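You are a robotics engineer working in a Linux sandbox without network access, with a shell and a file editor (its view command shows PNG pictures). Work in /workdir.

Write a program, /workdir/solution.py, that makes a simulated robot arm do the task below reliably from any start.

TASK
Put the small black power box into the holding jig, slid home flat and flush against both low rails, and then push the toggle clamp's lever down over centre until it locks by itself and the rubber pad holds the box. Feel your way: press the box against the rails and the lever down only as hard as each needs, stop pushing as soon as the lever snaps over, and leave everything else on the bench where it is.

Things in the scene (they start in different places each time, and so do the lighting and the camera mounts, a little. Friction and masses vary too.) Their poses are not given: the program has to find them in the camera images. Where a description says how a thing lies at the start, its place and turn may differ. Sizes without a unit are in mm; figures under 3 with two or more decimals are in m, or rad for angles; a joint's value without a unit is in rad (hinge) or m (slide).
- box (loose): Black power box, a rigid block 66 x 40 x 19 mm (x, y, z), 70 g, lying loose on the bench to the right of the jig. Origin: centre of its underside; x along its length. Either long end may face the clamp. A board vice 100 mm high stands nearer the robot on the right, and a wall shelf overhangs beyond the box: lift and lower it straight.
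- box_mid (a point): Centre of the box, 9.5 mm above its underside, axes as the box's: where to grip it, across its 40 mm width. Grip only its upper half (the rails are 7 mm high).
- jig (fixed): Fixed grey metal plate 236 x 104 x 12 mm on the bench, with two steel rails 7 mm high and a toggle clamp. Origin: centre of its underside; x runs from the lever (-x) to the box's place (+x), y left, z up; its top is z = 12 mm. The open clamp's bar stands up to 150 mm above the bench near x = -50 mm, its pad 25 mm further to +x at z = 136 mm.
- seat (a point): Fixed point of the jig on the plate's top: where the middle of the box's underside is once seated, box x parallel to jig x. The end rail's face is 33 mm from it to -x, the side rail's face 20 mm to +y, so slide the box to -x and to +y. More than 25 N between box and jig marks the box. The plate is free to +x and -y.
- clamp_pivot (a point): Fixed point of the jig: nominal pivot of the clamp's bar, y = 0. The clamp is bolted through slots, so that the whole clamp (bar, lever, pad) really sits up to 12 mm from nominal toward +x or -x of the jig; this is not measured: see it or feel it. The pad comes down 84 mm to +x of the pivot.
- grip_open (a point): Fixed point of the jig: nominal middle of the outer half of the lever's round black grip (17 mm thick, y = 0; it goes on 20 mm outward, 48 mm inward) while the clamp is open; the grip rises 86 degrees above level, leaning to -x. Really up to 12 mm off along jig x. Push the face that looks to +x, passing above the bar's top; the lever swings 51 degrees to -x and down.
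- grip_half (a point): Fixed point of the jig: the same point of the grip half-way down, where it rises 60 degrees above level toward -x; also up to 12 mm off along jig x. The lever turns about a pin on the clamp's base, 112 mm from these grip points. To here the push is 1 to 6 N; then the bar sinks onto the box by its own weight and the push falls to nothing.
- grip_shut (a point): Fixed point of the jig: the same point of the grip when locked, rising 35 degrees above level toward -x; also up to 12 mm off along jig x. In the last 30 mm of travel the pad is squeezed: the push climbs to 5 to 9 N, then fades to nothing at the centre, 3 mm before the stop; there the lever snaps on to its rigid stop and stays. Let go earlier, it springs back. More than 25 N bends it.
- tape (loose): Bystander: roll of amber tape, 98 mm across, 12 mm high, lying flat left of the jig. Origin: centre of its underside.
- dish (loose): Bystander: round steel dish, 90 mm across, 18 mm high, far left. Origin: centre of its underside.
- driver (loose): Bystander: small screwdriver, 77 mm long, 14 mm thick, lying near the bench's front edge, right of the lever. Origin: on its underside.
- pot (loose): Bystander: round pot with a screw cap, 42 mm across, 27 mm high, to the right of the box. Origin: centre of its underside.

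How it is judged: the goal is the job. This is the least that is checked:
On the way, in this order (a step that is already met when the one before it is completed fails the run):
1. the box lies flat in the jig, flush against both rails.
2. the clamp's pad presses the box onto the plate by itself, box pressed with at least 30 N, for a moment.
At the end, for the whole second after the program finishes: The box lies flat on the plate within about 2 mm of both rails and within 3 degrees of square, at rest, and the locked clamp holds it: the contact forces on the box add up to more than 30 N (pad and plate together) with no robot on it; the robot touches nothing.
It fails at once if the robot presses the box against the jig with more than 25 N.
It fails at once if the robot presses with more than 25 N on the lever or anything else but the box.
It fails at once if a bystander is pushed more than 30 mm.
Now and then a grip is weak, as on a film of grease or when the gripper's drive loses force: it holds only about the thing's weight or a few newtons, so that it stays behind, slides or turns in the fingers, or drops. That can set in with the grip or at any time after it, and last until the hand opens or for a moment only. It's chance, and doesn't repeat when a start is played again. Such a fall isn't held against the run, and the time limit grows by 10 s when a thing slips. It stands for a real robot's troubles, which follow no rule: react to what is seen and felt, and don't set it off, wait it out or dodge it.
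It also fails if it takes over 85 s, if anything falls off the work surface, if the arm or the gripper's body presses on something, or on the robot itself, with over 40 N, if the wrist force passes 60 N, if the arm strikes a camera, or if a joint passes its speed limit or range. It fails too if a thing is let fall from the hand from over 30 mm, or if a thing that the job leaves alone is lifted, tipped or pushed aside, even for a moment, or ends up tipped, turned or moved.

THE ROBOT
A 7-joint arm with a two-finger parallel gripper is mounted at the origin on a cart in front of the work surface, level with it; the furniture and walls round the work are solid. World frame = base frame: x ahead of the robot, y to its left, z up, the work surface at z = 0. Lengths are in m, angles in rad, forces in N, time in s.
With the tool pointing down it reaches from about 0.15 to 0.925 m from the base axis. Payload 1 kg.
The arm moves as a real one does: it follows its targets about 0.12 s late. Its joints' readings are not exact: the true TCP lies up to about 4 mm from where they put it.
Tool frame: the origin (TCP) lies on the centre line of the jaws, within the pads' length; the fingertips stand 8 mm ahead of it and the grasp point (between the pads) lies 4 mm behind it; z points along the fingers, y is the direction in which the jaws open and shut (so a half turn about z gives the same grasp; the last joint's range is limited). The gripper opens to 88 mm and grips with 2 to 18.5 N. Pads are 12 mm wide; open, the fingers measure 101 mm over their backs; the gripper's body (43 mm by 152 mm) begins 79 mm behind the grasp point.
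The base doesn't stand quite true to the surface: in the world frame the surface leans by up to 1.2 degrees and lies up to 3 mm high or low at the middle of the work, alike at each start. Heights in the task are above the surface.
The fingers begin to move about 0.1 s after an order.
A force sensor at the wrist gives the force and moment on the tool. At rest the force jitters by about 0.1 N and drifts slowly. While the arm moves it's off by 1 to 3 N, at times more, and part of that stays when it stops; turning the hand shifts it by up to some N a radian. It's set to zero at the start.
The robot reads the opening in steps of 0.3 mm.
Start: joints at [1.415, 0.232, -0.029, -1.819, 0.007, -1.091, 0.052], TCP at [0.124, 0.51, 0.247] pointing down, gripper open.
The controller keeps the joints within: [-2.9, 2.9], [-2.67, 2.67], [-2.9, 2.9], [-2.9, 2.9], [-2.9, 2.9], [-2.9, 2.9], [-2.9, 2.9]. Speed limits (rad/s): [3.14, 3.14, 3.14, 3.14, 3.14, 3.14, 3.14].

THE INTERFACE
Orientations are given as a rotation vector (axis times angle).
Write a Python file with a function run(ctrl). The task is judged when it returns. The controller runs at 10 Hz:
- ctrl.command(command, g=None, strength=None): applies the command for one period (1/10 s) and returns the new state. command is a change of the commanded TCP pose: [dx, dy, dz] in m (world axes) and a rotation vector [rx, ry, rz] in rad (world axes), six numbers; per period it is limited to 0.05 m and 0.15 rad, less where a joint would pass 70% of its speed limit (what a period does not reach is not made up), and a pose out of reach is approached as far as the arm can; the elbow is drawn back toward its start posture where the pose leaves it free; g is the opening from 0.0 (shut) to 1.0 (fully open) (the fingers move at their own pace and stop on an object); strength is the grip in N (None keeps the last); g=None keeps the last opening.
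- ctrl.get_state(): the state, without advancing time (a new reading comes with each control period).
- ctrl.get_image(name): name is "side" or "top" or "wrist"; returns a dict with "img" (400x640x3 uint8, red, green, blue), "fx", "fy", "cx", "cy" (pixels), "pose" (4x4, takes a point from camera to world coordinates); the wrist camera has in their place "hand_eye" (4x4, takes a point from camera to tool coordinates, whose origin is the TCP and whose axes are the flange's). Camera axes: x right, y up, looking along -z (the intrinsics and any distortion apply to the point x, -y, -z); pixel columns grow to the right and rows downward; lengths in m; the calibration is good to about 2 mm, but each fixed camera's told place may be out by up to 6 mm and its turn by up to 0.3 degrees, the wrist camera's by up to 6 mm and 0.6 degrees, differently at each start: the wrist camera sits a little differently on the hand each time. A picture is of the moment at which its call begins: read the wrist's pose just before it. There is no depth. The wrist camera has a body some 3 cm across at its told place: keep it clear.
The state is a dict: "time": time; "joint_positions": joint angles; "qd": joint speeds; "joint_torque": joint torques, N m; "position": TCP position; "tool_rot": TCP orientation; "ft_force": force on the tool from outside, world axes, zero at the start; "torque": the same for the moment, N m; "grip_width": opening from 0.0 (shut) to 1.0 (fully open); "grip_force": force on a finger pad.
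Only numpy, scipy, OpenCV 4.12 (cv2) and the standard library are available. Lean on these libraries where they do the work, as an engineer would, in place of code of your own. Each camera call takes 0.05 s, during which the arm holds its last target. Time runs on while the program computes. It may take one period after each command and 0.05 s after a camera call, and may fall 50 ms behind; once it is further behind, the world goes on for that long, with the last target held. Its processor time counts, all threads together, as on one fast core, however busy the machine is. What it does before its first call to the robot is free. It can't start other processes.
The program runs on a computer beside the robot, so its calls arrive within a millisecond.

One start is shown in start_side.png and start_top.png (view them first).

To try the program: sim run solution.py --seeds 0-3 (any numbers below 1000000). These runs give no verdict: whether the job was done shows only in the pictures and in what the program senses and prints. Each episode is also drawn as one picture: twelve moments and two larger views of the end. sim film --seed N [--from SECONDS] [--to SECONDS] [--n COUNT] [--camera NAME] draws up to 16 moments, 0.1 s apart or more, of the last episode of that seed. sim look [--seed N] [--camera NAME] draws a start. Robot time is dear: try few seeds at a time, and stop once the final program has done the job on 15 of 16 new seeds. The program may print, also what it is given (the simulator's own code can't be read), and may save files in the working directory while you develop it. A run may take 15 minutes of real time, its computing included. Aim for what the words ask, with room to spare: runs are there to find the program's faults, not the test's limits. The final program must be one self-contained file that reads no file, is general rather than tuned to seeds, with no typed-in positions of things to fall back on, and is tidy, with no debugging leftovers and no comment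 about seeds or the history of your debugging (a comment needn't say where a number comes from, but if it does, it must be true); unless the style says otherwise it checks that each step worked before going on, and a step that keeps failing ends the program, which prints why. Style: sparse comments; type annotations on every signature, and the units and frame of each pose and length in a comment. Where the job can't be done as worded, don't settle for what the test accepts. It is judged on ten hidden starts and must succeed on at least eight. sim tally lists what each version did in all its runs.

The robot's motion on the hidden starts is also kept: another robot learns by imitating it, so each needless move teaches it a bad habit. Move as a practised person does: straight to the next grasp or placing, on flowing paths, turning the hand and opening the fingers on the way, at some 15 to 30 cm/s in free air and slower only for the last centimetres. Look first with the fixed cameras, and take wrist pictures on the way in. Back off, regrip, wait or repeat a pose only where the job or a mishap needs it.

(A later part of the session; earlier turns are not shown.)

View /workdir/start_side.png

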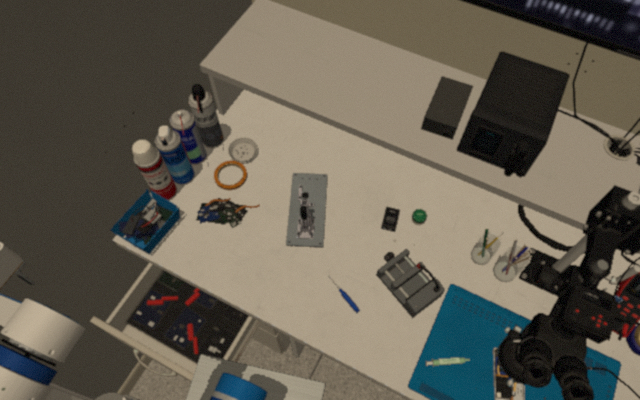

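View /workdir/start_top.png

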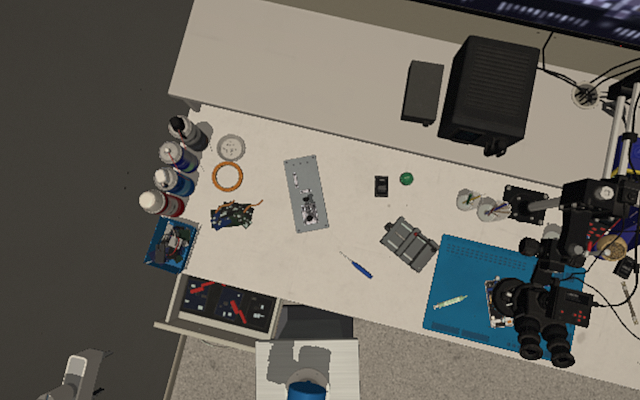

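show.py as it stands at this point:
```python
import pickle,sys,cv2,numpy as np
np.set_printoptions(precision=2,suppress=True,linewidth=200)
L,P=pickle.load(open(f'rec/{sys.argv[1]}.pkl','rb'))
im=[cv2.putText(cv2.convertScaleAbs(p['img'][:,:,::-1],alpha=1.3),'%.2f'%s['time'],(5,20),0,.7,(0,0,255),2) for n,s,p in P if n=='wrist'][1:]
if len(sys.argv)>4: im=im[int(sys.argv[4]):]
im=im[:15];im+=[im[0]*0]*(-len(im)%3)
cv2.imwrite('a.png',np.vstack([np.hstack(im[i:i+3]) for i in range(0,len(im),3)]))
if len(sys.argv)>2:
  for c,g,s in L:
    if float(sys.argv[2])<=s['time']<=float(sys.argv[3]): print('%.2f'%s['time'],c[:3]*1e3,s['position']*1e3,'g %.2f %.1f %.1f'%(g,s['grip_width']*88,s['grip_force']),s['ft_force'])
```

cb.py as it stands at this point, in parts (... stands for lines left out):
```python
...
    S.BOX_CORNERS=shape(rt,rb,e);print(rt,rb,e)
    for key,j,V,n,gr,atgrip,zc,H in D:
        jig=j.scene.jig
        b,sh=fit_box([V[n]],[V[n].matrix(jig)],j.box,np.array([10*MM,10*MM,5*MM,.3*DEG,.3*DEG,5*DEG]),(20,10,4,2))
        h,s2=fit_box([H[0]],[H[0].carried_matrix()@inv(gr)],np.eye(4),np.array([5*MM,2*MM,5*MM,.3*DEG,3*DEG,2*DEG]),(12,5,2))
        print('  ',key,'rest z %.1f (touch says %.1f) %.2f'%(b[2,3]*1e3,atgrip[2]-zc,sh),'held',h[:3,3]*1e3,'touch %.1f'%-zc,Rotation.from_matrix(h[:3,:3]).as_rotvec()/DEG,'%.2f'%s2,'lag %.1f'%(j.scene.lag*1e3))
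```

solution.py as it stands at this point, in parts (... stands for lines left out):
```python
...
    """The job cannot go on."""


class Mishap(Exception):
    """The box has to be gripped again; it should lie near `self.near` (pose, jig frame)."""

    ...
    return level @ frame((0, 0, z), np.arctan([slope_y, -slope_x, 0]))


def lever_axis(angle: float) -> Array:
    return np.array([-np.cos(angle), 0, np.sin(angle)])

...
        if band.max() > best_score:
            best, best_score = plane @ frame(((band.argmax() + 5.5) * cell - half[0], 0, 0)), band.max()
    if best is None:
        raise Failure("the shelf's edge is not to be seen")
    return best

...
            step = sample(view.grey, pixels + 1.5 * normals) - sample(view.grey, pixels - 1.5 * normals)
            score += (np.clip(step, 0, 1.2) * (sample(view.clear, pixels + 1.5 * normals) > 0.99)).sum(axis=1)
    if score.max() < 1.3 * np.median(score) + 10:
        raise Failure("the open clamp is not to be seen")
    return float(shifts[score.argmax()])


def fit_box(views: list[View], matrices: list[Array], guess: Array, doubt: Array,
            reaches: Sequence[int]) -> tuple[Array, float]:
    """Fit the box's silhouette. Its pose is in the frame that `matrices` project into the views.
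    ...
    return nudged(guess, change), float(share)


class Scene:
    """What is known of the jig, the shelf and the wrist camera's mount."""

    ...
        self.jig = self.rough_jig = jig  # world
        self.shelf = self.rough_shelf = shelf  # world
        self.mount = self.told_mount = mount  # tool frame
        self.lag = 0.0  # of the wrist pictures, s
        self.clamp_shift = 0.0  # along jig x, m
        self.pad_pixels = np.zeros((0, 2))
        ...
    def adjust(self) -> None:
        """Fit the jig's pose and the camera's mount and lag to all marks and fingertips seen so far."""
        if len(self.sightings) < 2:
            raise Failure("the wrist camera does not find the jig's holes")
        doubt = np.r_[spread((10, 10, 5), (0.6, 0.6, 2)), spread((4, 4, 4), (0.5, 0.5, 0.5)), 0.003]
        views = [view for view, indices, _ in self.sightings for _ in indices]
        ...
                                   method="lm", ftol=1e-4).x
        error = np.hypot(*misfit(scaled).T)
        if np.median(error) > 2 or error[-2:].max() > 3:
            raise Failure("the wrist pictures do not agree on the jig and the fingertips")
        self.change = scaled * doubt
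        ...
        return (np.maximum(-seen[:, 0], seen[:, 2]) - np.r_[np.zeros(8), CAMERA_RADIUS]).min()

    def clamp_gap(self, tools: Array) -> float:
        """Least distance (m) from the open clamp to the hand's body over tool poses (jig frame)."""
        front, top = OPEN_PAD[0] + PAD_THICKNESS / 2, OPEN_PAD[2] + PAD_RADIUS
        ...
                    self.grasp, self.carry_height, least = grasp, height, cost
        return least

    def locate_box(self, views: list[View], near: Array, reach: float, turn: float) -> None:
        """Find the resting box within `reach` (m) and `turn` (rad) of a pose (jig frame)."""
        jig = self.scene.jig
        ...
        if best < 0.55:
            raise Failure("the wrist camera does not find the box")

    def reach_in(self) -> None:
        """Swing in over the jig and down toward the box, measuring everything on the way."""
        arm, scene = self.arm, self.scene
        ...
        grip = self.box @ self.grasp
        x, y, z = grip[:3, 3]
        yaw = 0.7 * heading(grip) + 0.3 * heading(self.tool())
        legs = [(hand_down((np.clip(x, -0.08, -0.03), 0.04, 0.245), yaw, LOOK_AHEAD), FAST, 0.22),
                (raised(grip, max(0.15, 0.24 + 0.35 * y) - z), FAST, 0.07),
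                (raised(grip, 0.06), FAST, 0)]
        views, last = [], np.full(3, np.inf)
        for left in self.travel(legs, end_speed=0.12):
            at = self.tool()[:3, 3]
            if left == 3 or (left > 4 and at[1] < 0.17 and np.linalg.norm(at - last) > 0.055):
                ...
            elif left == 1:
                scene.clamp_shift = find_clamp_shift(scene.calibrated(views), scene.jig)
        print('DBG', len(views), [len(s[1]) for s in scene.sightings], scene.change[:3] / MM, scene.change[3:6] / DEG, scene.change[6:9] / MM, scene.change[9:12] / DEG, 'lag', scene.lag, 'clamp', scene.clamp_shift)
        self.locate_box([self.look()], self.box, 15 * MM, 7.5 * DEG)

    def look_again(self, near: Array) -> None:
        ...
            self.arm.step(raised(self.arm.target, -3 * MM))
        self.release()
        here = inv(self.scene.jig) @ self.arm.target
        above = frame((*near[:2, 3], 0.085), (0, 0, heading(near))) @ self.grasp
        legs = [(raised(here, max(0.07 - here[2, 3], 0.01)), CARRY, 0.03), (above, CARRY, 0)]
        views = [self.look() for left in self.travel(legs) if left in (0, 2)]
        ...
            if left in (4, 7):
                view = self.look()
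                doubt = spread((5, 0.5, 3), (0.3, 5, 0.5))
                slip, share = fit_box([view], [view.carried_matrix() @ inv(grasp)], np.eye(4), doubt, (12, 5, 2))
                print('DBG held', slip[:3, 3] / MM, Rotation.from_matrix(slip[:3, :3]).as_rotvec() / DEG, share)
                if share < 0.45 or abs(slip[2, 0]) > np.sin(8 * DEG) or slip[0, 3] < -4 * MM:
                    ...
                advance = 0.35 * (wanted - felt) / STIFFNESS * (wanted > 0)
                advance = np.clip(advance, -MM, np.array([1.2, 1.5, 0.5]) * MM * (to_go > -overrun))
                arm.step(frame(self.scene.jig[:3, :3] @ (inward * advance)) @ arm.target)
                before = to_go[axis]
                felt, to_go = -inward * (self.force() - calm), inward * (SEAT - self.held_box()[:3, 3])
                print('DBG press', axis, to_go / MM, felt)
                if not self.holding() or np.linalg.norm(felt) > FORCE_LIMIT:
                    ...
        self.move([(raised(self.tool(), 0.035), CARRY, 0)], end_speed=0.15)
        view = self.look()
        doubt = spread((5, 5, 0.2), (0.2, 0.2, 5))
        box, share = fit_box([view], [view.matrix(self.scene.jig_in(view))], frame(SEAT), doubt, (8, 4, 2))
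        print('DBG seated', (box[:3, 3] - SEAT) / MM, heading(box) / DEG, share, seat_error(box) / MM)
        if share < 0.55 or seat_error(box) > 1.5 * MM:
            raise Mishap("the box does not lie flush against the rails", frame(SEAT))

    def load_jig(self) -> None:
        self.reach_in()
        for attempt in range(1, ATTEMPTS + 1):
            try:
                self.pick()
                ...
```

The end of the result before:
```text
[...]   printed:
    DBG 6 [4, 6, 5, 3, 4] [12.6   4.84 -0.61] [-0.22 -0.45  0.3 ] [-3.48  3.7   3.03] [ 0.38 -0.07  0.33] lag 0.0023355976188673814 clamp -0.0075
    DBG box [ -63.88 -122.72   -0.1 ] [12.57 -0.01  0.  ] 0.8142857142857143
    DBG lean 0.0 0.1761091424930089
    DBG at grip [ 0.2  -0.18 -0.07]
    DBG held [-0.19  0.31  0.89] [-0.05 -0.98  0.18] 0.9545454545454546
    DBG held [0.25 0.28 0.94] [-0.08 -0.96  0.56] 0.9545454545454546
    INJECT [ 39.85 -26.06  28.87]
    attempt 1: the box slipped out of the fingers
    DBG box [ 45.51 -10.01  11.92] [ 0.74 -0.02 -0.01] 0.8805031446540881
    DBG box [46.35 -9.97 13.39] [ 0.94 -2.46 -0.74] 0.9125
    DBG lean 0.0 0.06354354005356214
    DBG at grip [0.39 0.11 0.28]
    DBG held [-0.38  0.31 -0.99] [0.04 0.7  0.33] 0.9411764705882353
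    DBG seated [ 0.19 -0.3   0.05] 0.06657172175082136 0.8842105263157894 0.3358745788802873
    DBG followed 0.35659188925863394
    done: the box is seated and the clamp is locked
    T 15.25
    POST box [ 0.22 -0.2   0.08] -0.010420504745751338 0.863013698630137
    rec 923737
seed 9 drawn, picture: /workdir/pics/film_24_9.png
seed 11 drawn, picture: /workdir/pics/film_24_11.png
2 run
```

```bash
cd /workdir; python3 show.py 725695 0 0 5; grep "lever" out2.txt | tail -28 | cut -c5-60; python3 - <<'E'
import pickle,numpy as np
L,P=pickle.load(open('rec/415564.pkl','rb'))
t=np.array([s['time'] for c,g,s in L]);p=np.array([s['position'] for c,g,s in L])
print(' '.join('%.2f:%.0f'%(a,b) for a,b in zip(t[1:],np.linalg.norm(np.diff(p,axis=0),axis=1)/np.diff(t)*100) if a<15.3))
E
```

View /workdir/a.png

```text
DBG lever 82.2 86.1 0.4 [ 0.28 -0.25  0.78]
DBG lever 79.0 83.3 1.7 [1.7  0.45 0.17]
DBG lever 75.8 80.0 1.3 [1.32 0.93 0.28]
DBG lever 72.6 76.7 1.7 [1.67 1.2  0.29]
DBG lever 69.4 73.6 2.0 [2.   1.55 0.31]
DBG lever 66.2 70.5 3.3 [2.9  1.3  1.62]
DBG lever 63.0 67.5 3.8 [3.61 1.42 1.3 ]
DBG lever 59.8 64.3 4.5 [4.06 1.01 1.91]
DBG lever 56.6 60.6 3.3 [2.78 0.97 1.72]
DBG lever 53.4 56.4 1.7 [1.55 0.08 0.81]
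DBG lever 50.7 52.8 0.4 [ 0.7  -0.07 -0.16]
DBG lever 48.5 50.3 0.0 [ 0.09  0.39 -0.08]
DBG lever 46.8 48.9 2.3 [ 1.77 -0.14  1.51]
DBG lever 45.3 47.9 3.6 [ 1.94 -0.26  3.13]
DBG lever 44.2 46.8 5.2 [ 2.86 -0.68  4.44]
DBG lever 43.1 45.7 6.2 [ 3.31 -0.43  5.33]
DBG lever 42.2 44.6 7.0 [ 3.51 -0.78  6.26]
DBG lever 41.4 43.9 7.4 [ 3.64 -0.48  6.72]
DBG lever 40.7 43.1 7.7 [ 4.01 -0.47  6.75]
DBG lever 40.0 42.5 7.5 [ 4.09 -0.66  6.36]
DBG lever 39.4 41.9 7.6 [ 3.98 -0.76  6.52]
DBG lever 38.8 41.2 7.6 [ 4.02 -0.55  6.53]
DBG lever 38.2 40.5 7.0 [ 4.02 -0.61  5.75]
DBG lever 37.6 39.8 6.2 [ 3.77 -0.98  4.94]
DBG lever 37.0 38.9 5.6 [ 4.54 -1.02  3.54]
DBG lever 36.4 37.8 3.7 [ 3.7  -2.49  1.81]
DBG lever 35.8 36.1 1.3 [ 1.29 -0.85  0.63]
DBG lever 35.2 34.3 0.3 [0.32 0.44 0.19]
0.30:3 0.40:11 0.50:18 0.60:24 0.70:28 0.80:28 0.90:28 1.00:28 1.10:28 1.20:28 1.30:28 1.40:28 1.50:28 1.60:28 1.70:28 1.80:28 1.90:28 2.00:28 2.10:28 2.25:23 2.35:23 2.50:22 2.60:25 2.75:22 2.85:23 3.00:22 3.10:23 3.25:22 3.35:23 3.50:22 3.60:23 3.75:21 3.85:19 4.00:19 4.10:19 4.20:21 4.35:14 4.45:14 4.55:17 4.65:13 4.75:7 4.85:5 4.95:3 5.05:1 5.15:0 5.25:0 5.35:4 5.45:9 5.55:10 5.65:10 5.75:15 5.85:19 5.95:20 6.05:20 6.15:20 6.25:20 6.35:20 6.45:20 6.60:16 6.70:15 6.80:19 6.90:19 7.05:13 7.15:6 7.25:6 7.35:5 7.45:2 7.55:1 7.65:1 7.75:1 7.85:1 7.95:1 8.05:0 8.15:0 8.25:0 8.35:0 8.45:0 8.55:1 8.65:1 8.75:1 8.85:1 8.95:1 9.05:1 9.15:0 9.25:0 9.35:1 9.45:1 9.55:1 9.65:1 9.75:2 9.85:1 9.95:0 10.05:0 10.15:0 10.25:5 10.35:2 10.45:4 10.55:11 10.70:14 10.80:18 10.90:25 11.00:25 11.10:22 11.20:20 11.30:22 11.40:25 11.50:23 11.60:17 11.70:10 11.80:6 11.90:5 12.00:6 12.10:6 12.20:6 12.30:6 12.40:6 12.50:6 12.60:6 12.70:8 12.80:8 12.90:6 13.00:5 13.10:2 13.20:2 13.30:2 13.40:2 13.50:2 13.60:2 13.70:1 13.80:2 13.90:2 14.00:1 14.10:2 14.20:2 14.30:2 14.40:4 14.50:2 14.60:0 14.70:3 14.80:7 14.90:7 15.00:6 15.10:7 15.20:8
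```

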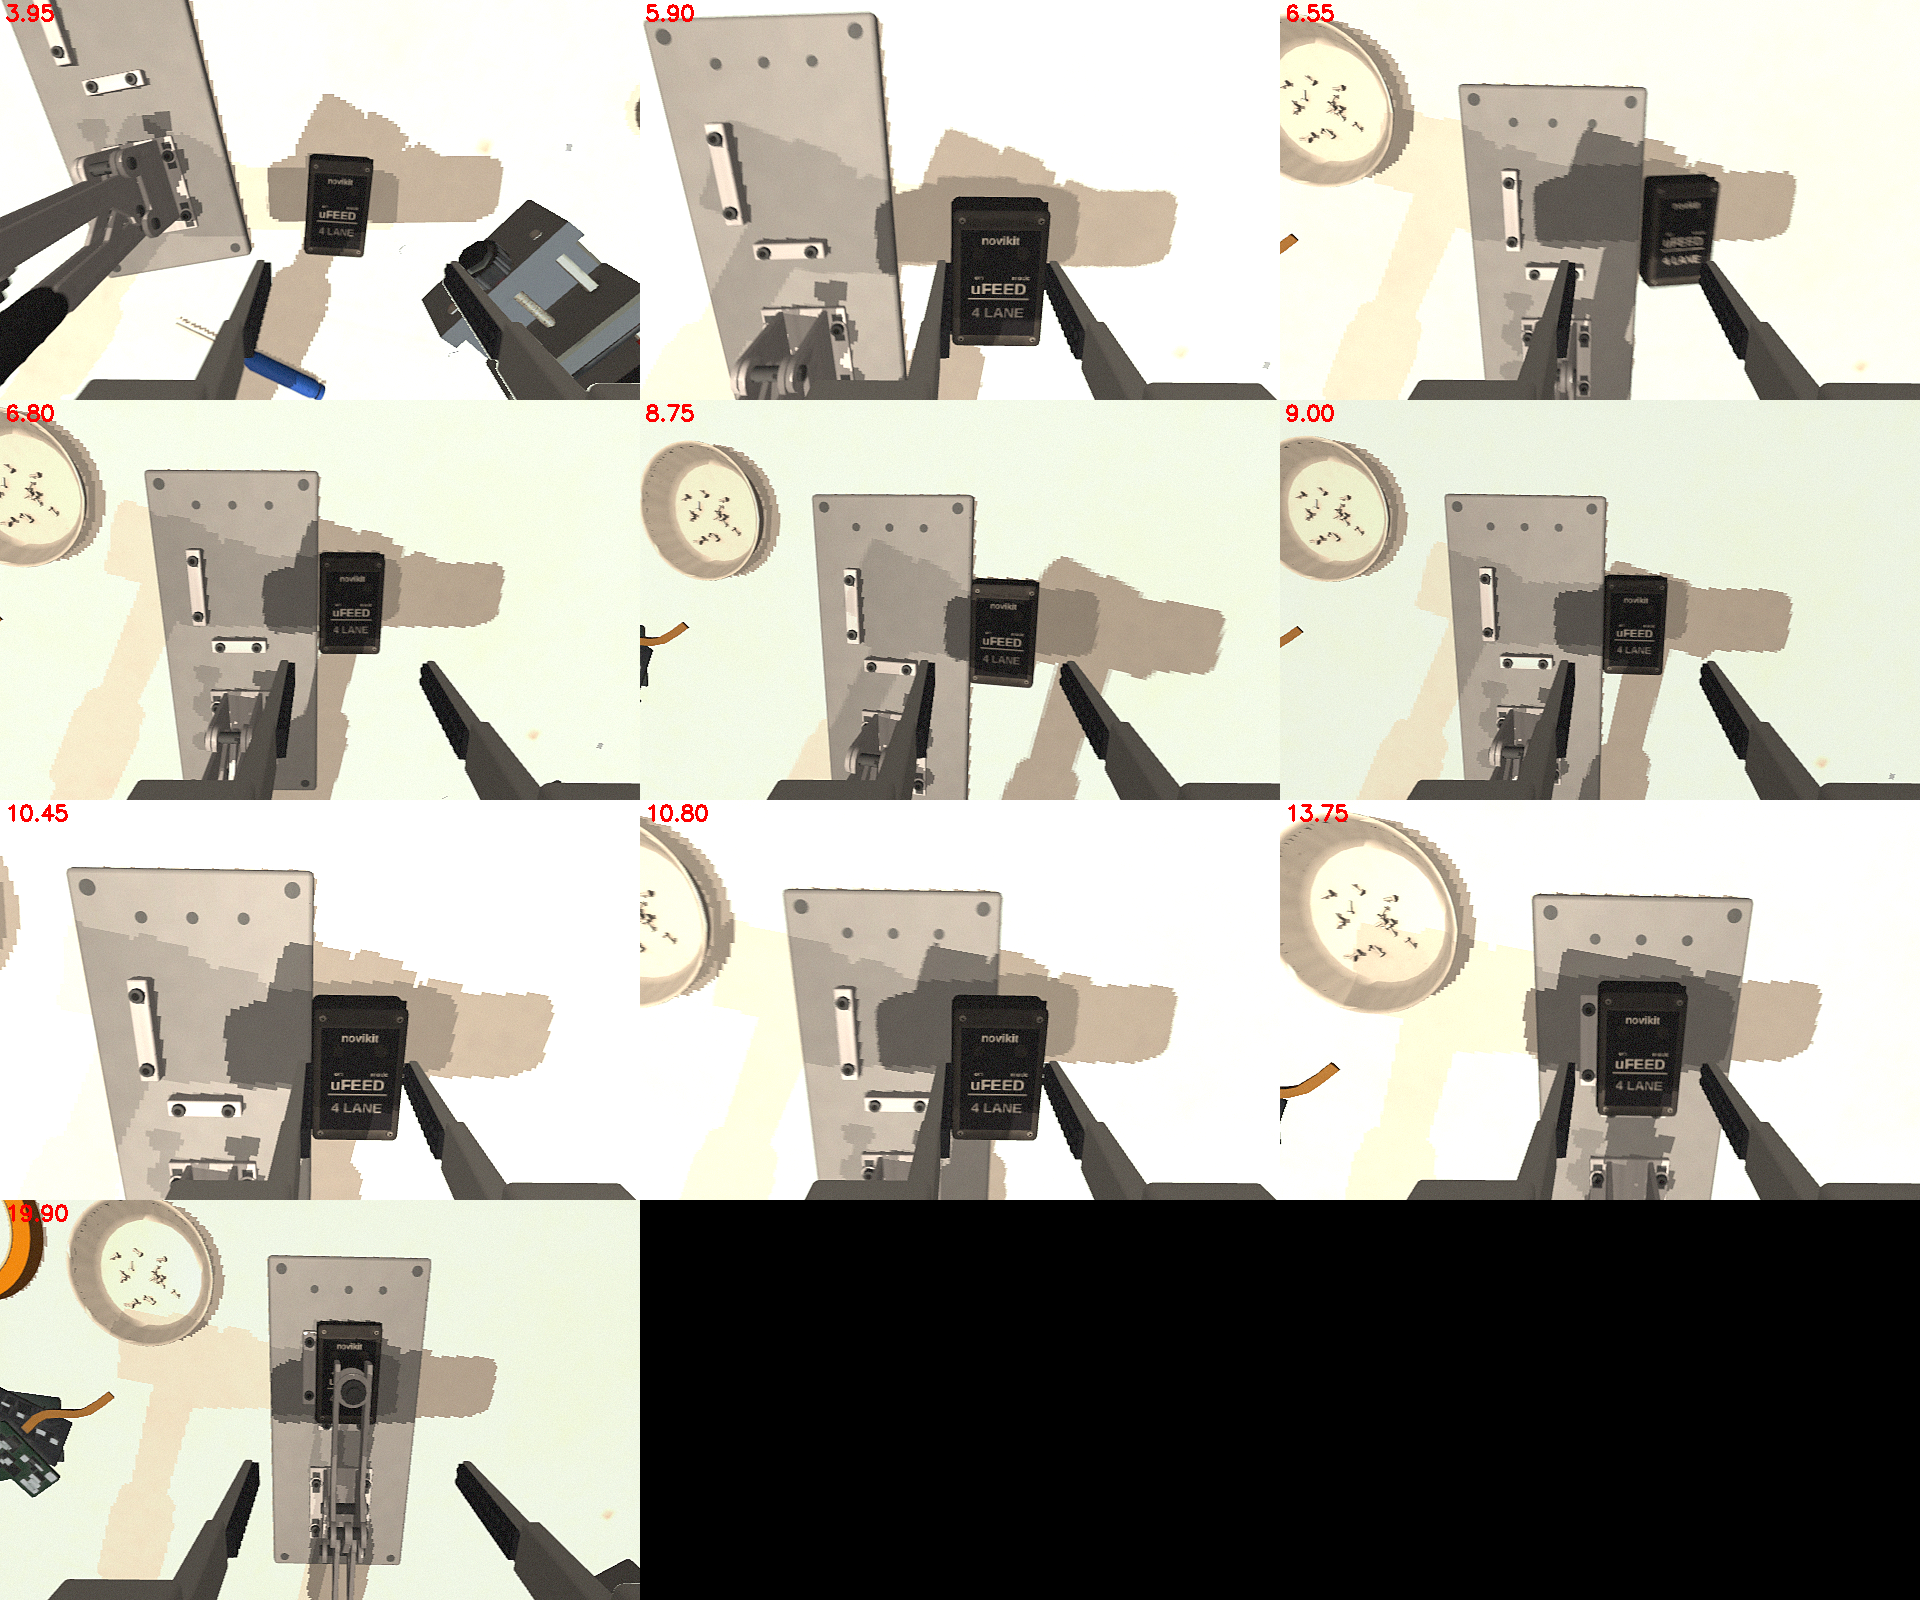

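```bash
cd /workdir; python3 - <<'E'
s=open('solution.py').read()
def rep(a,b):
    global s
    assert s.count(a)==1,a
    s=s.replace(a,b)
def between(a,b,new):
    global s
    i=s.index(a);j=s.index(b,i);s=s[:i]+new+s[j:]
rep("class Mishap(",'''class Unseen(Failure):
    """The pictures do not show what was sought."""


class Mishap(''')
for m in ["the shelf's edge","the open clamp","the wrist camera does not find the jig","the wrist pictures","the fixed cameras"]:
    rep('Failure("'+m,'Unseen("'+m)
between("def fit_box(","class Scene:",'''def fit_box(view: View, matrix: Array, guess: Array, doubt: Array) -> tuple[Array, float]:
    """Fit the box's silhouette; returns its pose and the share of the visible outline that agrees.

    Poses are in the frame that `matrix` projects into the view; `doubt` is the guess's spread.
    """
    scaled, share = np.zeros(6), 0.0
    for reach in (12, 6, 3, 2):  # pixels
        posed = matrix @ nudged(guess, scaled * doubt)
        points, normals = outline(posed, BOX_HULL)
        pixels = project(posed, points)
        steps = np.arange(-reach - 1.5, reach + 1.6, 0.5)
        probes = pixels[:, None] + steps[:, None] * normals[:, None]
        profile = sample(view.grey, probes)
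        rise = profile[:, 4:] - profile[:, :-4]
        beside_peak = abs(steps[1:-1] - steps[2 + rise.argmax(axis=1), None]) <= 1.5
        slope = (np.exp(profile[:, 2:]) - np.exp(profile[:, :-2])) * beside_peak
        weight = np.maximum(slope - 0.4 * slope.max(axis=1, keepdims=True), 0) + 1e-9
        edges = pixels + (weight @ steps[1:-1] / weight.sum(axis=1))[:, None] * normals
        visible = sample(view.clear, probes).min(axis=1) > 0.99
        found = visible & (rise.max(axis=1) > 0.25)
        if found.sum() < 15:
            return guess, 0.0

        def misfit(trial: Array) -> Array:
            return ((project(matrix @ nudged(guess, trial * doubt), points) - edges) * normals).sum(axis=1)[found]

        scaled = least_squares(lambda x: np.r_[np.arcsinh(2 * misfit(x)) / 2, x], scaled, method="lm", ftol=1e-3).x
        share = (abs(misfit(scaled)) < 1.2).sum() / visible.sum()
    return nudged(guess, scaled * doubt), float(share)


''')
between("    def locate_box(","    def reach_in(",'''    def locate_box(self, near: Array, reach: float, turn: float) -> None:
        """Find the resting box with the wrist camera, within `reach` (m) and `turn` (rad) of a pose (jig frame)."""
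        view, jig = self.look(), self.scene.jig
        height = resting_pose(*near[:2, 3], heading(near))[2, 3] + 0.7 * BOX[2]
        plane = jig @ frame((*near[:2, 3], height), (0, 0, heading(near)))
        rough = inv(jig) @ find_box(view, plane, reach, turn, 3 * MM)[0]
        best, tried = 0.5, []
        # Near an edge it may lie flat or propped up: try each way in which it could rest.
        for offset in np.array([(0, 0), (0, -7), (0, 7), (7, 0), (-7, 0)]) * MM:
            guess = resting_pose(*(rough[:2, 3] + offset), heading(rough))
            if any(rests_alike(guess, other) for other in tried):
                continue
            tried.append(guess)
            flat = guess[2, 2] > np.cos(DEG)
            doubt = spread((10, 10, 0.3), (0.1, 0.1, 10)) if flat else spread((10, 10, 0.7), (2, 2, 10))
            box, share = fit_box(view, view.matrix(jig), guess, doubt)
            score = share - 0.12 * (not flat) - 0.25 * (not rests_alike(box, resting_pose(*box[:2, 3], heading(box))))
            print('DBG box', box[:3, 3] / MM, Rotation.from_matrix(box[:3, :3]).as_euler('ZYX') / DEG, share, score)
            if score > best:
                self.box, best = box, score
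        if best == 0.5:
            raise Unseen("the wrist camera does not find the box")

''')
rep("def lever_axis(",'''def rests_alike(first: Array, second: Array) -> bool:
    """Whether two box poses (jig frame) have about the same tilt and height."""
    return bool(np.all(abs(first[2] - second[2]) < (0.09, 0.15, 0.1, 3 * MM)))


def lever_axis(''')
rep("self.locate_box([self.look()], self.box,","self.locate_box(self.box,")
between("        above = frame((*near","    def pick(",'''        above = frame((*near[:2, 3], max(0.07, self.carry_height)), (0, 0, heading(near))) @ self.grasp
        self.move([(raised(here, max(0.06 - here[2, 3], 0.01)), CARRY, 0.03), (above, CARRY, 0)])
        self.locate_box(near, 50 * MM, 45 * DEG)

''')
rep("fit_box([view], [view.carried_matrix() @ inv(grasp)], np.eye(4), doubt, (12, 5, 2))","fit_box(view, view.carried_matrix() @ inv(grasp), np.eye(4), doubt)")
rep("fit_box([view], [view.matrix(self.scene.jig_in(view))], frame(SEAT), doubt, (8, 4, 2))","fit_box(view, view.matrix(self.scene.jig_in(view)), frame(SEAT), doubt)")
rep("def reach_in(self)","def reach_in(self, speed: float)")
rep("LOOK_AHEAD), FAST, 0.22)","LOOK_AHEAD), speed, 0.22)");rep("- z), FAST, 0.07)","- z), speed, 0.07)");rep("(raised(grip, 0.06), FAST, 0)]","(raised(grip, 0.06), speed, 0)]")
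rep("self.travel(legs, end_speed=0.12)","self.travel(legs, end_speed=min(speed, 0.12))")
rep("""        self.reach_in()
""","""        try:
            self.reach_in(FAST)
        except Unseen as why:
            print(f"{why}: passing over the jig again, slowly")
            self.scene.sightings.clear()
            self.arm.opening = STROKE
            here = self.tool()
            self.move([(raised(here, 0.25 - here[2, 3]), FAST, 0.03), (hand_down((-0.06, 0.12, 0.25)), FAST, 0)])
            self.reach_in(SLOW)
""")
rep("""                before = to_go[axis]
""","""                if axis == 2 and to_go[2] > 3 * MM:
                    calm = (calm + self.force()) / 2
                before = to_go[axis]
""")
open('solution.py','w').write(s)
h=open('harness.txt').read()
i=h.index("    b,sh=fit_box");j=h.index("\n",i)
h=h[:i]+"    b,sh=fit_box(v,v.matrix(j.scene.jig_in(v)),frame(SEAT),spread((5,5,.3),(.3,.3,5)))"+h[j:]
open('harness.txt','w').write(h)
E
sed -n '/^# -.* the job/,$p' solution.py; awk 'length>120{print FNR": "length}' solution.py
```

```bash
cd /workdir; ./go 8,12 "DROP=-0.088" | grep -v "DBG lever\|DBG press"; ./go 13 "DROP=-0.075" | grep -v "DBG lever\|DBG press"; ./go 16 "
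_a=Scene.adjust;N=[0]
def _b(s):
    N[0]+=1
    if N[0]==1: raise Unseen('injected')
    _a(s)
Scene.adjust=_b
_s=Job.seat
def _t(s):
    N.append(1)
    if len(N)==2:
        s.arm.step(raised(s.arm.target,-.002));s.arm.wait_for(lambda:False,2);s.release();return
    _s(s)
Job.seat=_t
_p=Job.push_lever;M=[]
def _q(s,a):
    M.append(1)
    if len(M)>1: return _p(s,a)
    while a>43*DEG: a-=2*DEG; s.arm.step(s.scene.jig@s.push_pose(a))
    return a
Job.push_lever=_q
" | grep -v "DBG press"
```

```text
# ---------------------------------------------------------------- the job

def grasp_pose(box: Array, lean: float) -> Array:
    """Tool pose in the box frame; higher than usual if the box (jig frame) lies right beside the plate."""
    under_fingers = corners((-8 * MM, 8 * MM), np.outer((1, -1), (21, 29, 37)).ravel() * MM, [GRIP_HEIGHT])
    tips = apply(box, under_fingers)
    height = GRIP_HEIGHT + max((ground_height(tips) + MM - tips[:, 2]).max(), 0)
    return hand_down((0, 0, height + TIP_HALF_WIDTH * np.sin(lean)), lean=lean) @ frame((0, 0, -TIP_AHEAD))


def seat_error(box: Array) -> float:
    """Widest gap (m) along either rail, or rise of a corner, for a box pose (jig frame)."""
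    sole = corners(*zip(-BOX[:2] / 2, BOX[:2] / 2), [0])
    return abs(apply(box, sole) - SEAT - sole).max()


class Job:
    def __init__(self, ctrl: Any) -> None:
        self.ctrl = ctrl
        self.arm = Arm(ctrl)
        picture = ctrl.get_image("wrist")
        self.first_view = make_view(picture, np.asarray(picture["hand_eye"]), self.arm.pose, self.arm.motion)
        self.scene, self.box = self.survey()  # where the box last rested, jig frame
        self.grasp = grasp_pose(self.box, 0)  # the tool in the box frame
        self.carry_height = LOW_CARRY

    def survey(self) -> tuple[Scene, Array]:
        """Find the jig, the shelf and the box (jig frame) with a fixed camera."""
        for name in ("top", "side"):
            picture = self.ctrl.get_image(name)
            view = make_view(picture, np.asarray(picture["pose"]), np.eye(4), np.zeros(6))
            jig, jig_score = find_jig(view)
            right_of_jig = frame(jig[:3, 3] + [0, -0.24, 0.8 * BOX[2]], (0, 0, heading(jig)))
            box, box_score = find_box(view, right_of_jig, 0.18, 82.5 * DEG, 3 * MM)
            if jig_score > 0.5 and box_score > 0.35:
                box = inv(jig) @ box
                return Scene(jig, find_shelf(view, jig), self.first_view.mount), resting_pose(*box[:2, 3], heading(box))
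        raise Unseen("the fixed cameras do not show the jig and the box")

    def look(self) -> View:
        arm = self.arm
        arm.state = self.ctrl.get_state()
        view = make_view(self.ctrl.get_image("wrist"), self.scene.mount, arm.pose, arm.motion)
        mask_fingers(view, arm.gap)
        return self.scene.calibrated([view])[0]

    def tool(self) -> Array:
        """The tool's measured pose, jig frame."""
        return inv(self.scene.jig) @ self.arm.pose

    def held_box(self) -> Array:
        """The gripped box's pose, jig frame."""
        return self.tool() @ inv(self.grasp)

    def force(self) -> Array:
        """The force on the tool along the jig's axes, N."""
        return self.arm.force @ self.scene.jig[:3, :3]

    def holding(self) -> bool:
        return abs(self.arm.gap - BOX[1]) < 3 * MM

    def travel(self, legs: list[Leg], end_speed: float = 0.0) -> Iterator[int]:
        """Move through free air (jig frame), easing onto new fits of the jig; yields the periods left."""
        jig, calm = self.scene.jig, self.arm.force
        poses = plan(inv(jig) @ self.arm.target, self.arm.speed, legs, end_speed)
        for i, pose in enumerate(poses):
            jig = nudged(jig, 0.5 * change_between(jig, self.scene.jig))
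            self.arm.step(jig @ pose)
            if np.linalg.norm(self.arm.force - calm) > FORCE_LIMIT:
                self.arm.step(jig @ poses[max(i - 3, 0)])
                raise Failure("the hand met something on its way")
            yield len(poses) - 1 - i

    def move(self, legs: list[Leg], end_speed: float = 0.0) -> None:
        for _ in self.travel(legs, end_speed):
            pass

    def carry_legs(self, grasp: Array, height: float) -> list[Leg]:
        """From the box's place up to `height` (m), round the open clamp, to just over the plate (jig frame)."""
        goal = frame(SET_DOWN) @ grasp
        over_goal = raised(goal, height - SET_DOWN[2])
        lifted = raised(self.box @ grasp, height - self.box[2, 3])
        corner = over_goal.copy()
        corner[0, 3] -= max(self.scene.clamp_gap(over_goal[None]) - 14 * MM, 0)
        corner[1, 3] = -(BODY_HALF[1] + PAD_RADIUS + 16 * MM)
        to_corner, to_goal = (pose[:2, 3] - lifted[:2, 3] for pose in (corner, over_goal))
        cuts_corner = to_corner[0] > 0 and to_corner[0] * to_goal[1] > to_corner[1] * to_goal[0]
        detour = [(corner, CARRY, 0.03)] if cuts_corner and lifted[1, 3] < -BODY_HALF[1] else []
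        return [(lifted, CARRY, 0.4 * height), *detour, (over_goal, CARRY, 0.35 * height),
                (raised(goal, 6 * MM), CARRY, 0), (raised(goal, 2.5 * MM), SLOW, 0)]

    def choose_grasp(self) -> float:
        """Lean and lift the hand as little as clears the shelf and the clamp; returns the room lacking (m)."""
        def lack(tools: Array) -> float:
            return max(12 * MM - self.scene.shelf_gap(tools), 2 * (8 * MM - self.scene.clamp_gap(tools)), 0)

        least = np.inf
        for height, penalty in ((LOW_CARRY, 0), (HIGH_CARRY, 2 * MM)):
            for lean in np.arange(0, 20, 1.5) * DEG:
                grasp = grasp_pose(self.box, lean)
                ends = np.array([raised(box @ grasp, up) for box in (self.box, frame(SEAT)) for up in (0, 0.03)])
                cost = lack(ends) + penalty
                if cost < least:
                    cost = max(cost, lack(plan(ends[0], 0, self.carry_legs(grasp, height), 0)) + penalty)
                if cost < least:
                    self.grasp, self.carry_height, least = grasp, height, cost
        return least

    def locate_box(self, near: Array, reach: float, turn: float) -> None:
        """Find the resting box with the wrist camera, within `reach` (m) and `turn` (rad) of a pose (jig frame)."""
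        view, jig = self.look(), self.scene.jig
        height = resting_pose(*near[:2, 3], heading(near))[2, 3] + 0.7 * BOX[2]
        plane = jig @ frame((*near[:2, 3], height), (0, 0, heading(near)))
        rough = inv(jig) @ find_box(view, plane, reach, turn, 3 * MM)[0]
        best, tried = 0.5, []
        # Near an edge it may lie flat or propped up: try each way in which it could rest.
        for offset in np.array([(0, 0), (0, -7), (0, 7), (7, 0), (-7, 0)]) * MM:
            guess = resting_pose(*(rough[:2, 3] + offset), heading(rough))
            if any(rests_alike(guess, other) for other in tried):
                continue
            tried.append(guess)
            flat = guess[2, 2] > np.cos(DEG)
            doubt = spread((10, 10, 0.3), (0.1, 0.1, 10)) if flat else spread((10, 10, 0.7), (2, 2, 10))
            box, share = fit_box(view, view.matrix(jig), guess, doubt)
            score = share - 0.12 * (not flat) - 0.25 * (not rests_alike(box, resting_pose(*box[:2, 3], heading(box))))
            print('DBG box', box[:3, 3] / MM, Rotation.from_matrix(box[:3, :3]).as_euler('ZYX') / DEG, share, score)
            if score > best:
                self.box, best = box, score
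        if best == 0.5:
            raise Unseen("the wrist camera does not find the box")

    def reach_in(self, speed: float) -> None:
        """Swing in over the jig and down toward the box, measuring everything on the way."""
        arm, scene = self.arm, self.scene
        self.choose_grasp()
        grip = self.box @ self.grasp
        x, y, z = grip[:3, 3]
        yaw = 0.7 * heading(grip) + 0.3 * heading(self.tool())
        legs = [(hand_down((np.clip(x, -0.08, -0.03), 0.04, 0.245), yaw, LOOK_AHEAD), speed, 0.22),
                (raised(grip, max(0.15, 0.24 + 0.35 * y) - z), speed, 0.07),
                (raised(grip, 0.06), speed, 0)]
        views, last = [], np.full(3, np.inf)
        for left in self.travel(legs, end_speed=min(speed, 0.12)):
            at = self.tool()[:3, 3]
            if left == 3 or (left > 4 and at[1] < 0.17 and np.linalg.norm(at - last) > 0.055):
                views.append(self.look())
                scene.note_marks(views[-1], 22 * MM)
                last = at
            elif left == 2:
                scene.pad_pixels = find_pad_corners([self.first_view, *views])
                scene.adjust()
                arm.opening = READY_GAP
            elif left == 1:
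                scene.clamp_shift = find_clamp_shift(scene.calibrated(views), scene.jig)
        print('DBG', len(views), [len(s[1]) for s in scene.sightings], scene.change[:3] / MM, scene.change[3:6] / DEG, scene.change[6:9] / MM, scene.change[9:12] / DEG, 'lag', scene.lag, 'clamp', scene.clamp_shift)
        self.locate_box(self.box, 15 * MM, 7.5 * DEG)

    def look_again(self, near: Array) -> None:
        """Let go, rise over where the box should lie (jig frame) and find it."""
        calm = self.force()
        while self.holding() and self.held_box()[2, 3] > 20 * MM and (self.force() - calm)[2] < 3:
            self.arm.step(raised(self.arm.target, -3 * MM))
        self.release()
        here = inv(self.scene.jig) @ self.arm.target
        above = frame((*near[:2, 3], max(0.07, self.carry_height)), (0, 0, heading(near))) @ self.grasp
        self.move([(raised(here, max(0.06 - here[2, 3], 0.01)), CARRY, 0.03), (above, CARRY, 0)])
        self.locate_box(near, 50 * MM, 45 * DEG)

    def pick(self) -> None:
        arm = self.arm
        if self.choose_grasp() > 10 * MM:
            raise Failure("no grasp keeps the hand clear of both the shelf and the clamp")
        print('DBG lean', np.degrees(np.arcsin(self.grasp[0, 2])), self.scene.shelf_gap((self.box @ self.grasp)[None]))
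        arm.opening = READY_GAP
        self.move([(self.box @ raised(self.grasp, 0.035), CARRY, 0.015),
                   (self.box @ raised(self.grasp, 0.012), CARRY, 0), (self.box @ self.grasp, SLOW, 0)])
        arm.opening = 0.0
        arm.wait_for(lambda: arm.gap < BOX[1] + 1.5 * MM, 10)
        if not self.holding():
            raise Mishap("the fingers did not close on the box", self.box)
        print('DBG at grip', (inv(self.box) @ self.held_box())[:3, 3] / MM)

    def release(self) -> None:
        self.arm.opening = READY_GAP
        if self.holding():
            self.arm.wait_for(lambda: self.arm.gap > BOX[1] + 6 * MM, 15)

    def carry(self) -> None:
        """Carry the box to the jig, checking that it stays in the fingers and sighting the jig from close by."""
        last_held, grasp = self.box, self.grasp
        for left in self.travel(self.carry_legs(grasp, self.carry_height), end_speed=0.015):
            if not self.holding():
                raise Mishap("the box slipped out of the fingers", last_held)
            if self.arm.state["grip_force"] > 0.05:
                last_held = self.held_box()
            if left in (4, 7):
                view = self.look()
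                doubt = spread((5, 0.5, 3), (0.3, 5, 0.5))
                slip, share = fit_box(view, view.carried_matrix() @ inv(grasp), np.eye(4), doubt)
                print('DBG held', slip[:3, 3] / MM, Rotation.from_matrix(slip[:3, :3]).as_rotvec() / DEG, share)
                if share < 0.45 or abs(slip[2, 0]) > np.sin(8 * DEG) or slip[0, 3] < -4 * MM:
                    raise Mishap("the box does not sit in the fingers as gripped", last_held)
                self.grasp = frame(slip[:3, 3] * [-1, 0, -1]) @ grasp
                self.scene.note_marks(view, 10 * MM)
                self.scene.adjust()

    def seat(self) -> None:
        """Feel for the plate, slide to the end rail and along it to the side rail, then let go."""
        arm, calm = self.arm, self.force()
        inward = np.array([-1, 1, -1])
        overrun = np.array([3, 3, 2.5]) * MM  # a weak grip slides instead of pressing: go no further past the seat
        keep = np.zeros(3)  # N, on the faces already touched
        felt, to_go = np.zeros(3), inward * (SEAT - self.held_box()[:3, 3])
        for axis, push in ((2, 5.0), (0, 4.0), (1, 4.5)):
            for tick in range(25):
                wanted = keep.copy()
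                wanted[axis] = push + 0.3 * max(tick - 12, 0)
                advance = 0.35 * (wanted - felt) / STIFFNESS * (wanted > 0)
                advance = np.clip(advance, -MM, np.array([1.2, 1.5, 0.5]) * MM * (to_go > -overrun))
                arm.step(frame(self.scene.jig[:3, :3] @ (inward * advance)) @ arm.target)
                if axis == 2 and to_go[2] > 3 * MM:
                    calm = (calm + self.force()) / 2
                before = to_go[axis]
                felt, to_go = -inward * (self.force() - calm), inward * (SEAT - self.held_box()[:3, 3])
                print('DBG press', axis, to_go / MM, felt)
                if not self.holding() or np.linalg.norm(felt) > FORCE_LIMIT:
                    raise Mishap("the box slipped or jammed on its way home", self.held_box())
                friction = 0.4 * (np.maximum(felt, 0).sum() - max(felt[axis], 0))
                stopped = axis == 2 or (before - to_go[axis] < 0.15 * MM and to_go[axis] < 2.8 * MM)
                if (stopped and felt[axis] > 1.4 + friction) or to_go[axis] < -overrun[axis]:
                    break
            keep[axis] = 1.5
        arm.opening = READY_GAP
        arm.step(frame(0.6 * (arm.pose - arm.target)[:3, 3]) @ arm.target)
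        self.release()

    def check_seated(self) -> None:
        """Start to rise from the box, and see that it lies home."""
        self.move([(raised(self.tool(), 0.035), CARRY, 0)], end_speed=0.15)
        view = self.look()
        doubt = spread((5, 5, 0.2), (0.2, 0.2, 5))
        box, share = fit_box(view, view.matrix(self.scene.jig_in(view)), frame(SEAT), doubt)
        print('DBG seated', (box[:3, 3] - SEAT) / MM, heading(box) / DEG, share, seat_error(box) / MM)
        if share < 0.55 or seat_error(box) > 1.5 * MM:
            raise Mishap("the box does not lie flush against the rails", frame(SEAT))

    def load_jig(self) -> None:
        try:
            self.reach_in(FAST)
        except Unseen as why:
            print(f"{why}: passing over the jig again, slowly")
            self.scene.sightings.clear()
            self.arm.opening = STROKE
            here = self.tool()
            self.move([(raised(here, 0.25 - here[2, 3]), FAST, 0.03), (hand_down((-0.06, 0.12, 0.25)), FAST, 0)])
            self.reach_in(SLOW)
        for attempt in range(1, ATTEMPTS + 1):
            try:
                self.pick()
                self.carry()
                self.seat()
                self.check_seated()
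                return
            except Mishap as mishap:
                print(f"attempt {attempt}: {mishap}")
                if attempt < ATTEMPTS:
                    self.look_again(mishap.near)
        raise Failure("the box could not be seated")

    def push_pose(self, angle: float) -> Array:
        """Tool pose (jig frame) in which the shut fingertips touch the lever standing at `angle`."""
        contact = LEVER_PIN + LEVER_ARM * lever_axis(angle) + GRIP_RADIUS * lever_face(angle)
        return hand_down(contact + [self.scene.clamp_shift + TIP_HALF_WIDTH, 0, TIP_AHEAD])

    def push_lever(self, angle: float) -> float | None:
        """Follow the lever's arc from `angle` until it snaps; returns the angle reached if it did."""
        calm, peak, last = self.force(), 0.0, 0.0
        while angle > LEVER_SHUT - 4 * DEG:
            angle -= np.interp(angle / DEG, (40, 45, 56, 84, 90), (0.6, 1.1, 3.2, 3.2, 2.2)) * DEG
            self.arm.step(self.scene.jig @ self.push_pose(angle))
            force = self.force() - calm
            push = force @ lever_face(angle)
            reached = angle + (self.tool() - self.push_pose(angle))[:3, 3] @ lever_face(angle) / LEVER_ARM
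            print('DBG lever %.1f %.1f %.1f' % (angle / DEG, reached / DEG, push), force)
            if np.linalg.norm(force) > FORCE_LIMIT:
                break
            if reached < 50 * DEG:
                peak = max(peak, push)
            faded = push < 0.4 * peak and (push < 0.6 or push > last - 0.3)
            if peak > 2.5 and faded and reached < LEVER_SHUT + 7 * DEG:
                return reached
            last = push
        return None

    def close_clamp(self) -> None:
        arm, jig = self.arm, self.scene.jig
        angle = LEVER_OPEN + 4 * DEG
        start, here = self.push_pose(angle), inv(jig) @ arm.target
        arm.opening = 0.0
        self.move([(raised(here, start[2, 3] + 8 * MM - here[2, 3]), FAST, 0.05), (start, FAST, 0)], 0.045)
        for attempt in range(1, 4):
            reached = self.push_lever(angle)
            # An unlocked lever springs back and follows the fingers as they leave.
            calm, angle = self.force(), LEVER_SHUT + 22 * DEG
            legs = [(self.push_pose(LEVER_SHUT + 11 * DEG), SLOW, 0.005), (self.push_pose(angle), CARRY, 0)]
            followed = max([(self.force() - calm) @ lever_face(angle) for _ in self.travel(legs)])
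            print('DBG followed', followed)
            if reached is not None and followed < 2.5:
                print("done: the box is seated and the clamp is locked")
                return
            print(f"push {attempt}: the lever did not lock")
        raise Failure("the clamp does not lock")


def run(ctrl: Any) -> None:
    cv2.setNumThreads(1)
    try:
        job = Job(ctrl)
        job.load_jig()
        job.close_clamp()
    except Failure as why:
        print(f"stopped: {why}")
717: 214
```

```text
seed 8: ran (18.8 s)
  peaks (forces smoothed over 0.04 s; joint_speed as a share of its limit): {'wrist_N': 7.26, 'joint_speed': 0.19}
  printed:
    DBG 5 [10, 10, 9, 5, 4] [ 5.99  0.29 -0.21] [-0.42 -0.56 -0.4 ] [-0.74  1.35 -1.26] [ 0.43 -0.44  0.5 ] lag 0.000889977643131847 clamp 0.01
    DBG box [ -93.74 -115.4    -0.04] [-14.15  -0.    -0.  ] 1.0 1.0
    DBG lean 0.0 0.11423265687770472
    DBG at grip [ 0.01 -0.18 -0.49]
    DBG held [-0.29  0.15  1.04] [-0.1  -0.48  0.22] 0.9402985074626866
    INJECT [ 26.91 -73.58  28.75]
    DBG held [0.09 0.12 1.04] [-0.06 -0.07  0.52] 0.9558823529411765
    attempt 1: the box slipped out of the fingers
    DBG box [ 38.87 -37.47  11.77] [ 1.55 -0.    0.  ] 1.0 1.0
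    DBG box [ 39.55 -36.91  13.79] [0.94 5.64 1.27] 0.7567567567567568 0.3867567567567568
    DBG lean 0.0 0.03485598504515871
    DBG at grip [0.28 0.07 0.16]
    DBG held [-0.02  0.08  0.23] [-0.04 -0.8   0.55] 0.9701492537313433
    DBG seated [ 0.33 -0.2   0.04] 0.027877953347192713 0.9595959595959596 0.3425760167733091
    DBG followed -0.786953282900453
    done: the box is seated and the clamp is locked
    T 15.95
    POST box [ 0.4  -0.18  0.12] 0.031232172722710345 0.9315068493150684
    rec 725695
seed 12: ran (18.85 s)
  peaks (forces smoothed over 0.04 s; joint_speed as a share of its limit): {'wrist_N': 7.39, 'joint_speed': 0.37}
  printed:
    DBG 6 [6, 10, 10, 11, 10, 10] [ 2.16 -0.63 -1.12] [-0.28 -0.04  0.16] [-2.92 -1.05 -4.55] [ 0.11 -0.66  0.81] lag -0.0005072632131180317 clamp -0.0035
    DBG box [  27.45 -130.91    0.03] [-15.31  -0.     0.01] 1.0 1.0
    DBG lean 0.0 0.04984751201942629
    DBG at grip [ 0.08 -0.09 -0.44]
    DBG held [0.49 0.19 0.95] [-0.04 -1.41  0.2 ] 0.9565217391304348
    INJECT [ 36.12 -82.85  29.29]
    attempt 1: the box slipped out of the fingers
    DBG box [ 40.84 -64.64   8.05] [ 0.23 -1.59 18.38] 0.9493670886075949 0.8293670886075949
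    DBG box [ 38.   -71.53   0.07] [12.32  0.    0.  ] 0.2987012987012987 0.04870129870129869
    DBG lean 0.0 0.045353062883163806
    DBG at grip [0.22 0.02 0.42]
    DBG held [0.42 0.4  0.03] [ 0.09 -0.7   0.28] 0.9571428571428572
    DBG held [0.41 0.44 0.01] [ 0.07 -0.92  0.21] 0.9565217391304348
    DBG seated [ 0.59 -0.47 -0.04] 0.07326540802813576 0.9494949494949495 0.6176867748498501
    DBG followed 0.7173224481601073
    done: the box is seated and the clamp is locked
    T 15.9
    POST box [ 0.37 -0.16  0.1 ] 0.1045299852775623 0.881578947368421
    rec 301093
seed 8 drawn, picture: /workdir/pics/film_26_8.png
seed 12 drawn, picture: /workdir/pics/film_26_12.png
2 run
seed 13: ran (25.2 s)
  peaks (forces smoothed over 0.04 s; joint_speed as a share of its limit): {'wrist_N': 9.03, 'joint_speed': 0.2}
  printed:
    DBG 6 [7, 10, 10, 10, 10, 8] [-2.63  0.29 -0.41] [-0.48  0.05 -0.23] [-5.2   1.67 -2.91] [-0.28 -0.17  0.67] lag -0.001419286575639277 clamp -0.0105
    DBG box [ -23.22 -128.63   -0.05] [ 2.44 -0.01  0.01] 1.0 1.0
    DBG lean 0.0 0.08441804314229846
    DBG at grip [ 0.17 -0.15 -0.32]
    DBG held [0.08 0.29 0.09] [-0.01 -0.99  0.24] 0.9552238805970149
    INJECT [ 19.7  -62.08  28.13]
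    DBG held [0.03 0.29 0.17] [-0.01 -0.99  0.3 ] 0.9552238805970149
    attempt 1: the box slipped out of the fingers
    DBG box [ 34.31 -41.11  12.22] [-3.47 -0.    0.02] 0.6049382716049383 0.6049382716049383
    DBG box [ 35.38 -38.49  15.18] [-3.85 -0.7  11.56] 0.9629629629629629 0.5929629629629629
    DBG lean 0.0 0.03437319759011616
    DBG at grip [ 0.24 -0.22  0.01]
    DBG held [2.05 1.25 3.97] [ 0.1  -3.55  0.88] 0.6764705882352942
    DBG seated [-0.83  5.53  0.12] 1.3940426583586807 0.42424242424242425 6.334803506031881
    attempt 2: the box does not lie flush against the rails
    DBG box [45.44  6.59 16.73] [-0.38 -1.35 11.26] 0.8941176470588236 0.7741176470588236
    DBG box [43.82  3.51 12.24] [-0.56  0.    0.01] 0.5119047619047619 0.26190476190476186
    DBG box [45.8   5.38 19.07] [ 0.38 -0.01  0.02] 0.6363636363636364 0.38636363636363635
    DBG lean 0.0 0.030498198049571934
    DBG at grip [0.27 0.11 0.27]
    DBG held [ 0.19  0.26 -0.06] [ 0.01 -0.29  0.26] 0.9552238805970149
    DBG seated [ 0.3  -0.36  0.04] 0.008540375469418507 0.94 0.36182884462442055
    DBG followed 0.6053924218344601
    done: the box is seated and the clamp is locked
    T 22.25
    POST box [ 0.42 -0.28  0.09] -0.09605140225725071 0.8552631578947368
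    rec 210591
seed 13 drawn, picture: /workdir/pics/film_27_13.png
1 run
seed 16: ran (27.45 s)
  peaks (forces smoothed over 0.04 s; joint_speed as a share of its limit): {'wrist_N': 5.88, 'joint_speed': 0.27}
  printed:
    injected: passing over the jig again, slowly
    DBG 7 [5, 10, 11, 10, 8, 7, 7] [ 5.34  6.14 -0.65] [-0.4   0.29 -0.2 ] [-1.93  3.29 -2.64] [ 0.35 -0.49  0.75] lag 0.0021545617326075473 clamp 0.0015
    DBG box [  72.71 -106.13    0.05] [-2.73  0.   -0.01] 0.935064935064935 0.935064935064935
    DBG lean 14.999999999999998 0.013471110463267731
    DBG at grip [0.35 0.17 0.4 ]
    DBG held [-0.49 -0.12 -0.86] [-0.12 -2.9   0.5 ] 1.0
    DBG held [-0.54 -0.06 -0.83] [-0.13 -3.33  0.54] 1.0
    DBG seated [ 4.89 -4.88 -0.04] 0.010861504849342288 0.88 4.893443965163495
    attempt 1: the box does not lie flush against the rails
    DBG box [49.59 -4.61 12.17] [-0.09  0.    0.02] 0.7530864197530864 0.7530864197530864
    DBG box [49.56 -2.91 14.08] [-0.21  0.43  9.43] 0.8048780487804879 0.43487804878048786
    DBG box [48.76 -3.88 14.83] [-0.64  4.01  1.9 ] 0.7926829268292683 0.6726829268292683
    DBG lean 0.0 0.014022929807395945
    DBG at grip [0.29 0.03 0.56]
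    DBG held [0.43 0.29 0.94] [-0.1  -2.14  0.62] 0.8529411764705882
    DBG seated [ 0.4  -0.27  0.05] 0.0641724598892692 0.898989898989899 0.4186138905280176
    DBG followed -0.13175128534792124
    done: the box is seated and the clamp is locked
    T 24.5
    POST box [ 0.05 -0.19  0.14] -0.006727573541724476 0.8472222222222222
    rec 587338
seed 16 drawn, picture: /workdir/pics/film_28_16.png
1 run
```

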